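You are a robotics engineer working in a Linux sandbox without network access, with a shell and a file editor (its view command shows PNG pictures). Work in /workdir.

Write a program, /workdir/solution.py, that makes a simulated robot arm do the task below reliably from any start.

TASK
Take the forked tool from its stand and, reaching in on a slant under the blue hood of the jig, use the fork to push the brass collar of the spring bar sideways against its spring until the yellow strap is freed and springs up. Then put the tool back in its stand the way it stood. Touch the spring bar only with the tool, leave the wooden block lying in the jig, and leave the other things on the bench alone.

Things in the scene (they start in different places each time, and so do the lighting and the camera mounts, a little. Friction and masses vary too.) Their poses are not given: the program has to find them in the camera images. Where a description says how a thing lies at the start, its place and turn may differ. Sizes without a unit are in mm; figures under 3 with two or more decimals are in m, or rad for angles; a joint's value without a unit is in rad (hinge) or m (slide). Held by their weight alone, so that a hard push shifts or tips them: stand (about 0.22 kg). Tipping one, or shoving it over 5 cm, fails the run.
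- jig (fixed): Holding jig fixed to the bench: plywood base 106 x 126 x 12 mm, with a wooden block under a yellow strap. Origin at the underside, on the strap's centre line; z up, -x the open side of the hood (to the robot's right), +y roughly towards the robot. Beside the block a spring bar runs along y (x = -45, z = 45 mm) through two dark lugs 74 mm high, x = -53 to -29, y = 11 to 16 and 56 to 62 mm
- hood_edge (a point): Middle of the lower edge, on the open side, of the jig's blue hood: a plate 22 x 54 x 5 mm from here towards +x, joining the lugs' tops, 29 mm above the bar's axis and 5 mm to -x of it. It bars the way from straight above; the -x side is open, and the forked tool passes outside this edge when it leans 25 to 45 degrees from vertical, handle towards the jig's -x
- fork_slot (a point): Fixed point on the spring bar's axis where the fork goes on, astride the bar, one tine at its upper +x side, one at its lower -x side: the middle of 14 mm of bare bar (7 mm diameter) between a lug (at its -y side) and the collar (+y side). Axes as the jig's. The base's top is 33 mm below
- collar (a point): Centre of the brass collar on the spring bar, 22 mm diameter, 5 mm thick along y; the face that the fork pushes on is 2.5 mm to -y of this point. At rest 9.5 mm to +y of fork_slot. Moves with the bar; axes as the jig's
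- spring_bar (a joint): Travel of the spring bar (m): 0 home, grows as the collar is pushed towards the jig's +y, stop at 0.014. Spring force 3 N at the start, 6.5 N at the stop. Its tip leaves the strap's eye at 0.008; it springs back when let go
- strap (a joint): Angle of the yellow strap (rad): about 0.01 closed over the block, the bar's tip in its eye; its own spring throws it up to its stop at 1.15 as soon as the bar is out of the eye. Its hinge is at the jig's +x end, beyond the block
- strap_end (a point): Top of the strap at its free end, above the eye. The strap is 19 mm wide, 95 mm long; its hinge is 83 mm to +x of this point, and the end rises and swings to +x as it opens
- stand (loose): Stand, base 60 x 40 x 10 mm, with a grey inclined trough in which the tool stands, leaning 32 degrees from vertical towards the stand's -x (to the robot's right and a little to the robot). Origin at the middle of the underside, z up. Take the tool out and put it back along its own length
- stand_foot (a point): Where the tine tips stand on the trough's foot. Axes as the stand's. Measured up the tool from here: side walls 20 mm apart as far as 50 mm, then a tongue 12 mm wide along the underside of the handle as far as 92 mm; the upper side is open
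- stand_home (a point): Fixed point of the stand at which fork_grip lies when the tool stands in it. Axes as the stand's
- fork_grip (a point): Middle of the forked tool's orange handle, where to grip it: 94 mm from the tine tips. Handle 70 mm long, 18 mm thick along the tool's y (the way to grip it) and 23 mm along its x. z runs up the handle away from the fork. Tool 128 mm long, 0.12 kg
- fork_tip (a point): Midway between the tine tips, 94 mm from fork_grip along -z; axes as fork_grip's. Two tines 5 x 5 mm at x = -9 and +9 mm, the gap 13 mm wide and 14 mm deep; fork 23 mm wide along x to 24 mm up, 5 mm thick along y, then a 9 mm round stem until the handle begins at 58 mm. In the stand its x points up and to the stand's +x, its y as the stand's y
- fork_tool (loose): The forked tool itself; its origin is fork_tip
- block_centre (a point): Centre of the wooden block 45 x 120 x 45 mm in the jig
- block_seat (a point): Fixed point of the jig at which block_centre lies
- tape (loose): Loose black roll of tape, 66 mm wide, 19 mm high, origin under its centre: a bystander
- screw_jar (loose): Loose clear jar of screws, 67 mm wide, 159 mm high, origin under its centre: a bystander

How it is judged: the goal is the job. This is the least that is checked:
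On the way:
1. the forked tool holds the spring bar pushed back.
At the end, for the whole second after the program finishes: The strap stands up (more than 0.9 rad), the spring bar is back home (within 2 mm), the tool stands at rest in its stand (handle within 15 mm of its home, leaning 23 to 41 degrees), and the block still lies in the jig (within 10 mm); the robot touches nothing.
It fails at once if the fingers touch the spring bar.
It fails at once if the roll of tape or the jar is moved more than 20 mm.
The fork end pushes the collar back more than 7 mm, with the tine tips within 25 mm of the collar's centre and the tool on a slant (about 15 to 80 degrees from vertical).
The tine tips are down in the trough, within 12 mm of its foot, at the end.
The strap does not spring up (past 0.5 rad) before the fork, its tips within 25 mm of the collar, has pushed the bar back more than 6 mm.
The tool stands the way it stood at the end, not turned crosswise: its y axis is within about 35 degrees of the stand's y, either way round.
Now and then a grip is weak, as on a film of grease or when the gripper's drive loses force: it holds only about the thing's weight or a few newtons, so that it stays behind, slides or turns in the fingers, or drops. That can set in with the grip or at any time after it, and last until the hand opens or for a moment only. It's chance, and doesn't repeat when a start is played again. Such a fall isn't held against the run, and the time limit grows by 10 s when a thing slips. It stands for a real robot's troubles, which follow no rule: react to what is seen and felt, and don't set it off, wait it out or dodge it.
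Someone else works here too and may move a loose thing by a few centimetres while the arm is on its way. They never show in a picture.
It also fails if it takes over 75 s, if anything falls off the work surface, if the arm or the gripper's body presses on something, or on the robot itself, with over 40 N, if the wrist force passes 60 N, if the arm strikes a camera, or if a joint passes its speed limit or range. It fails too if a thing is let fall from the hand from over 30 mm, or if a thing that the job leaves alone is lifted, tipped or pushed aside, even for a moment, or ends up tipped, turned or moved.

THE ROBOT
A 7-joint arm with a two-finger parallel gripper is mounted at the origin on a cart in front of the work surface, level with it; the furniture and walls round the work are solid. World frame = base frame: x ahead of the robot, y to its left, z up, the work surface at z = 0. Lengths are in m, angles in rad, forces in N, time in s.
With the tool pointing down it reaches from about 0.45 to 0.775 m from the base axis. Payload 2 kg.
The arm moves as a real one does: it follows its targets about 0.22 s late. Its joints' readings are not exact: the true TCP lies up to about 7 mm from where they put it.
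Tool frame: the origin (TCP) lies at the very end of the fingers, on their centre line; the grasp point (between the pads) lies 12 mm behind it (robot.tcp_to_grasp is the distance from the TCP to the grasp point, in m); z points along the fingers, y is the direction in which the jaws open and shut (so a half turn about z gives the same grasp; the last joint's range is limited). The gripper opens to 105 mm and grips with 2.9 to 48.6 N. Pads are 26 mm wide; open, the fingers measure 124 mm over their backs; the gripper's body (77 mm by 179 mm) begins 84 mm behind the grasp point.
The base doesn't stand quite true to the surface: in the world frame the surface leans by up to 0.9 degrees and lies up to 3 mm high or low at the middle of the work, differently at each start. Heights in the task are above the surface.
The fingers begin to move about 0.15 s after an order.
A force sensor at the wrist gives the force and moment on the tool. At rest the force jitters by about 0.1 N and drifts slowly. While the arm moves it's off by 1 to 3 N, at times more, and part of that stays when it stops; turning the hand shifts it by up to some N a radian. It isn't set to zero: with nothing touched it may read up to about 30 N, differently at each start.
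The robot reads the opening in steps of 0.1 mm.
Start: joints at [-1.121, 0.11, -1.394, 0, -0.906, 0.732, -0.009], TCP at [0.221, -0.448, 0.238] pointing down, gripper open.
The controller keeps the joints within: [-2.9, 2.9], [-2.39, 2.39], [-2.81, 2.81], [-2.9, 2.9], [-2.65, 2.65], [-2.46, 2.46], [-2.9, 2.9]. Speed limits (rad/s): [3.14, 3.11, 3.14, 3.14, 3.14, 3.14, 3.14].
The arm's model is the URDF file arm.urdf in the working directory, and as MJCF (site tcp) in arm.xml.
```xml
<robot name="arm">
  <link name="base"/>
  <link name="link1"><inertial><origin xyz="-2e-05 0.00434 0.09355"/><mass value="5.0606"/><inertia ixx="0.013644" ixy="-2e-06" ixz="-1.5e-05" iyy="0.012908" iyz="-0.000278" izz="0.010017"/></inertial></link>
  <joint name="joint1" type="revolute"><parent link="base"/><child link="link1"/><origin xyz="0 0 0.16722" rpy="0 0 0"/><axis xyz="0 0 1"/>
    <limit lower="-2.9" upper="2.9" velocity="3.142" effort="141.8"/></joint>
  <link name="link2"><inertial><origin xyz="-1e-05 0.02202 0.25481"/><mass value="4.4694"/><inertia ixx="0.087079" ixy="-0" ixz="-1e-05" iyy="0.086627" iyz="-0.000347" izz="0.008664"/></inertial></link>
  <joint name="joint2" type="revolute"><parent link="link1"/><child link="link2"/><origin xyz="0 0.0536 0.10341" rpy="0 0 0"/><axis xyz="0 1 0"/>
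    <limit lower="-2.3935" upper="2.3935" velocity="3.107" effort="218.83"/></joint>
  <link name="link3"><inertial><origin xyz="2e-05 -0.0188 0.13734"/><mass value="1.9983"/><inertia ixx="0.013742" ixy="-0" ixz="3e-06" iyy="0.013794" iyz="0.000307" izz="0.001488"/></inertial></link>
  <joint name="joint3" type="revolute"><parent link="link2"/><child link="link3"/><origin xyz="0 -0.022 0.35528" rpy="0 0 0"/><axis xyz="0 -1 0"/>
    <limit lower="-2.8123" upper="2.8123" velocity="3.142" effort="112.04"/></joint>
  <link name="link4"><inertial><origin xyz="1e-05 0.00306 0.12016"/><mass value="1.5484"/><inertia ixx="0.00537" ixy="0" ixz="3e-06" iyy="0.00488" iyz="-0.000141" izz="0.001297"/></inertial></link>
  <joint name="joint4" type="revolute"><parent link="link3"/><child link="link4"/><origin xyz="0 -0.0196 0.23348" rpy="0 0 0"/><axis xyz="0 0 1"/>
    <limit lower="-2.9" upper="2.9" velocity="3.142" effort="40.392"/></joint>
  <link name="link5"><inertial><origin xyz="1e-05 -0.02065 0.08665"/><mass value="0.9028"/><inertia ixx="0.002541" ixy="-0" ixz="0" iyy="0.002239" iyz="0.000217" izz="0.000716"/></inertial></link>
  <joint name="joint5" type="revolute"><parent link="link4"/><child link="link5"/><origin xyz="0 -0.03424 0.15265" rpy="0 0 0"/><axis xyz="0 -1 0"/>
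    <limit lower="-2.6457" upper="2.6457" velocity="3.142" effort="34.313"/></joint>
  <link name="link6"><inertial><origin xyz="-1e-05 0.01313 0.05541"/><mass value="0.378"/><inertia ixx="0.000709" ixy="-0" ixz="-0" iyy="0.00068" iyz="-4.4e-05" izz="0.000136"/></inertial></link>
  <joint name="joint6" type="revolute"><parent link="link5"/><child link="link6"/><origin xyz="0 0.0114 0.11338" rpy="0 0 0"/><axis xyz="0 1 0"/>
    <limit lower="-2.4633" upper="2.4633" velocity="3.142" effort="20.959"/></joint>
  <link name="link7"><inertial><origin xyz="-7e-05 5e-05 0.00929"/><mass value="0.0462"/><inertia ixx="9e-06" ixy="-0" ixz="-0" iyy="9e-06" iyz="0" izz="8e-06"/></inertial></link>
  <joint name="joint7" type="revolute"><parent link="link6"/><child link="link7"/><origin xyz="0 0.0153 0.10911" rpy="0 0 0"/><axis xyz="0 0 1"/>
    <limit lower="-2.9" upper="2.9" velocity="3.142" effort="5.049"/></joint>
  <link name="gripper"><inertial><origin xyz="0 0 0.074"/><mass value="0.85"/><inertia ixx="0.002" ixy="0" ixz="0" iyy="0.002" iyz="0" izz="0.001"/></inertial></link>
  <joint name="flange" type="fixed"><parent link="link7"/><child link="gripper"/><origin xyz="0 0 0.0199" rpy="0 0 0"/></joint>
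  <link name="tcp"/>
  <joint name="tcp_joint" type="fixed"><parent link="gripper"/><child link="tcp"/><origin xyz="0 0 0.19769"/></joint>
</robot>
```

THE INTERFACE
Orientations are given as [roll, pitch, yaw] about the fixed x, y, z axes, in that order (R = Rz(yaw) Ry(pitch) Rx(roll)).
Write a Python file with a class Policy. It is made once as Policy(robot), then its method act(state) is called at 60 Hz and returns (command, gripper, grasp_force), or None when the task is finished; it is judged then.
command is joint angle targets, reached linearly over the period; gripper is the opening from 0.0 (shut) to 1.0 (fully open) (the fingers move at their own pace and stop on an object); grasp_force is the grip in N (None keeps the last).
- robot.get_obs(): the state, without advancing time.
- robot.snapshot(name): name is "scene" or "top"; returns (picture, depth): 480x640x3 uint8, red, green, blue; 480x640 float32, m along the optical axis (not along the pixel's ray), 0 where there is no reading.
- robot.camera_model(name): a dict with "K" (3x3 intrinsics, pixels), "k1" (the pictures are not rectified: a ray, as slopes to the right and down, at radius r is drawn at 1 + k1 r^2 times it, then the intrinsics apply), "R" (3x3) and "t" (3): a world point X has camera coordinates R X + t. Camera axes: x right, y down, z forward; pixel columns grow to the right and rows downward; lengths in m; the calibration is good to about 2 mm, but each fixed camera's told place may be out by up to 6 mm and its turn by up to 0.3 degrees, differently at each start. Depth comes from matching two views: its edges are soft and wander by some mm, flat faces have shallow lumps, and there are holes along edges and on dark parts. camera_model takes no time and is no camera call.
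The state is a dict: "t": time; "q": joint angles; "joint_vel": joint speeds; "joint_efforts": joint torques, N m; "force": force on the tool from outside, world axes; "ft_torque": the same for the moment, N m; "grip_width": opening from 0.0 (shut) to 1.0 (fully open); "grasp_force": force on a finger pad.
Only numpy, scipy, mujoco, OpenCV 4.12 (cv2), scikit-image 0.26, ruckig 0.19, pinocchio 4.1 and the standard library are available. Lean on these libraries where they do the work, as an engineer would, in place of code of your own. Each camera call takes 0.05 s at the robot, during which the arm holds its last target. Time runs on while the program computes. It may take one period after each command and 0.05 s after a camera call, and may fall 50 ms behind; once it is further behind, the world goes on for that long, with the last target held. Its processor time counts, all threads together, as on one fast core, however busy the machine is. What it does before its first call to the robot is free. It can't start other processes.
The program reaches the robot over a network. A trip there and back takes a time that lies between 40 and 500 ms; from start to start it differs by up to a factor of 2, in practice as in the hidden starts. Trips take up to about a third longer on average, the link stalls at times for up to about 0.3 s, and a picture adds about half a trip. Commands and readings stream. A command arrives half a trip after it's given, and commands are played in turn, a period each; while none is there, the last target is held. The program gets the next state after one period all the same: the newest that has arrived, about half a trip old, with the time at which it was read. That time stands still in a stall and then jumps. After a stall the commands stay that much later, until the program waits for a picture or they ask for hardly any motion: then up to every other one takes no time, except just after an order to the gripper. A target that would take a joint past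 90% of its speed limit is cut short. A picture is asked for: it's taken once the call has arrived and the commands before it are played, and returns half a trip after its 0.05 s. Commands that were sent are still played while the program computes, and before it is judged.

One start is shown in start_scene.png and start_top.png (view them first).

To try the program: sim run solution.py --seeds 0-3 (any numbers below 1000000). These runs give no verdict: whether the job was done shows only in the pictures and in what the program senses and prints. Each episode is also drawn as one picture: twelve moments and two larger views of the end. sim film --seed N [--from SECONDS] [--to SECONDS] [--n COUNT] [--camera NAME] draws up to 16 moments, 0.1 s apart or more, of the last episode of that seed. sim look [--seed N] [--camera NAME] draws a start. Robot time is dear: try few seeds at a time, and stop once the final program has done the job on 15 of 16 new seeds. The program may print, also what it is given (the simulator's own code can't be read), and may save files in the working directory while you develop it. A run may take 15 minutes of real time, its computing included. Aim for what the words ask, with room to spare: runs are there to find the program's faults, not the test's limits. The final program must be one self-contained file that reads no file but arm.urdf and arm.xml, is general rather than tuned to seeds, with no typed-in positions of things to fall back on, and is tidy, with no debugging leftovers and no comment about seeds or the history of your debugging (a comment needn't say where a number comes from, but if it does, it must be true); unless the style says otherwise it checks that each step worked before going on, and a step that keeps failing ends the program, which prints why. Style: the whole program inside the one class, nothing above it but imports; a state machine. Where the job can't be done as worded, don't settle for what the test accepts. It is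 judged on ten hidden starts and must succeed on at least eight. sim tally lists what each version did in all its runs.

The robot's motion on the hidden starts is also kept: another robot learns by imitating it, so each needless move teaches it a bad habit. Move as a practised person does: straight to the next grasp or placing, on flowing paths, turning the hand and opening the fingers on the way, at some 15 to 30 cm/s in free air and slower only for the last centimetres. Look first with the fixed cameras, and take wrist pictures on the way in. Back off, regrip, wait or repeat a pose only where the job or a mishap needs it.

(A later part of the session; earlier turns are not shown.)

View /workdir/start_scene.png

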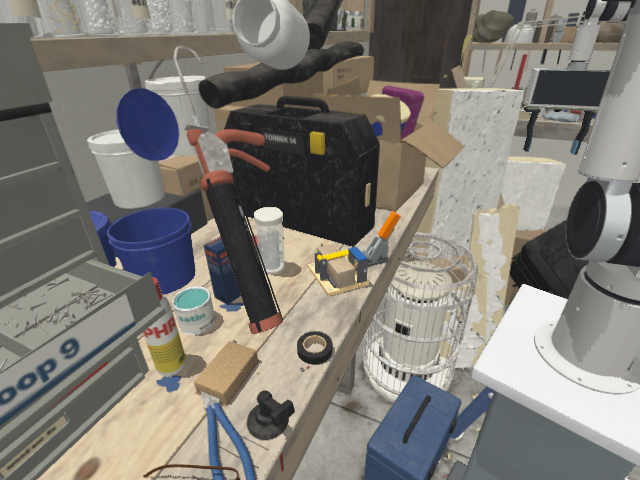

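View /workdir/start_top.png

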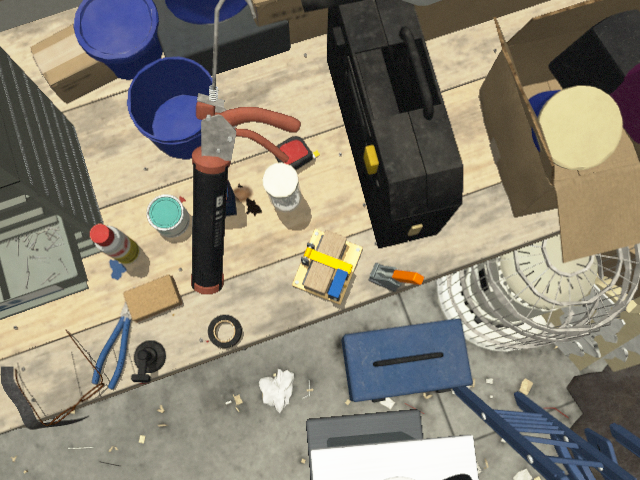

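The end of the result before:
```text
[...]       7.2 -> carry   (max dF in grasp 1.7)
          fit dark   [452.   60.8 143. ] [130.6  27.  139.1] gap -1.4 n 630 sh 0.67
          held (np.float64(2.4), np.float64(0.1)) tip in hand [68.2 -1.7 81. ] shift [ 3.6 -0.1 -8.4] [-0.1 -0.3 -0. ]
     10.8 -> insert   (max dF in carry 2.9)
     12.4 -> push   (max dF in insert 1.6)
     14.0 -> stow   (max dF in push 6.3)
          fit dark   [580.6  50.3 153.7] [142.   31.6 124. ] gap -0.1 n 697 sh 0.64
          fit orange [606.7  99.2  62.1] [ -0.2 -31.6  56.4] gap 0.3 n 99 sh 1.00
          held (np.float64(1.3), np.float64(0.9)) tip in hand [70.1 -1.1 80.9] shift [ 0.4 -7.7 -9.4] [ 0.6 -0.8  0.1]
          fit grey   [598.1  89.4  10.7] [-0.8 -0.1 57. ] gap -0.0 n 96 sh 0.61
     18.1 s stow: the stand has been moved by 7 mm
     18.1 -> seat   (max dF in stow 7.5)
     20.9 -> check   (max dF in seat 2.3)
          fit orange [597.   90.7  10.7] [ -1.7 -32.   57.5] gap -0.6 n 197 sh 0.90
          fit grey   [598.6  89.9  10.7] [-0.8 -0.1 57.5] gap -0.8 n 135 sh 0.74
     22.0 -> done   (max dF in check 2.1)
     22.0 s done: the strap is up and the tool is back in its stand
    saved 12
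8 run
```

```bash
cd /workdir; HW=45 SC=8 python3 dev/rep.py 13:0 13:2 13:3; cp pics/a.png pics/b.png;  HW=45 SC=8 python3 dev/rep.py 9:0 9:2 9:4
```

View /workdir/pics/b.png

View /workdir/pics/a.png

```text
13 0 survey
     fit blue [614.15 117.03   1.65] [ 0.06 -0.02 52.62] gap -0.4 n 119 share 0.59  17ms
     fit blue [614.12 117.64   1.92] [ 0.18 -0.02 52.75] gap -0.9 n 194 share 0.55  18ms
     fit orange [492.09  32.28  18.23] [ -0.1  -31.93  62.97] gap -0.2 n 168 share 0.69  14ms
     fit grey [490.27  34.02  18.35] [-0.09  0.06 62.23] gap 0.8 n 153 share 0.54  49ms
13 2 carry
     fit dark [513.49  22.91 149.38] [137.1   10.58 132.39] gap 0.0 n 425 share 0.64  38ms
     fit orange [549.88  76.04  77.47] [ -1.33 -42.03  52.08] gap -0.0 n 75 share 0.66  14ms
     fit orange [545.99  82.01  82.41] [ -2.72 -41.89  52.07] gap 0.3 n 103 share 0.70  14ms
     fit orange [544.27  83.57  82.41] [ -1.23 -41.86  52.08] gap 0.1 n 104 share 0.71  17ms
13 3 stow
     fit dark [457.64 -60.17 183.05] [147.59  11.35 143.7 ] gap 0.2 n 499 share 0.86  45ms
     fit orange [473.64  -7.68 100.07] [  0.13 -31.51  60.82] gap -0.4 n 92 share 0.65  18ms
     fit orange [473.62  -8.4   99.54] [  0.43 -31.52  60.83] gap -0.2 n 93 share 0.67  13ms
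     fit orange [473.63  -9.18  98.99] [  0.69 -31.49  60.83] gap -0.1 n 94 share 0.69  13ms
     fit grey [486.96  31.13  19.05] [ 0.02  0.32 60.01] gap 0.3 n 208 share 0.64  54ms
 10.2 s stow: the stand has been moved by 6 mm
9 0 survey
     fit blue [574.06 201.79  -4.42] [ 0.05  0.08 76.24] gap 4.6 n 173 share 0.78  28ms
     fit blue [573.58 201.27  -4.27] [ 0.17  0.15 76.54] gap -0.4 n 261 share 0.72  28ms
     fit orange [475.36  94.42  14.8 ] [ -0.35 -31.96  62.45] gap -0.3 n 203 share 0.83  24ms
     fit grey [476.26  96.07  15.  ] [-0.3  -0.   57.01] gap -0.4 n 155 share 0.63  59ms
9 2 carry
     fit dark [525.85  67.92 145.4 ] [133.77  21.11 145.18] gap -1.5 n 509 share 0.62  51ms
     fit orange [543.44 129.67  69.13] [ -4.04 -42.32  75.76] gap -0.7 n 94 share 0.76  17ms
9 4 stow
     fit dark [433.62  10.8  185.57] [146.11  20.79 138.32] gap -1.2 n 630 share 0.65  49ms
     fit orange [456.76  53.45  98.54] [ -1.85 -31.33  61.7 ] gap 0.1 n 69 share 0.75  14ms
     fit grey [475.08  93.44  15.15] [-0.51  0.16 60.77] gap -0.9 n 207 share 0.69  58ms
```

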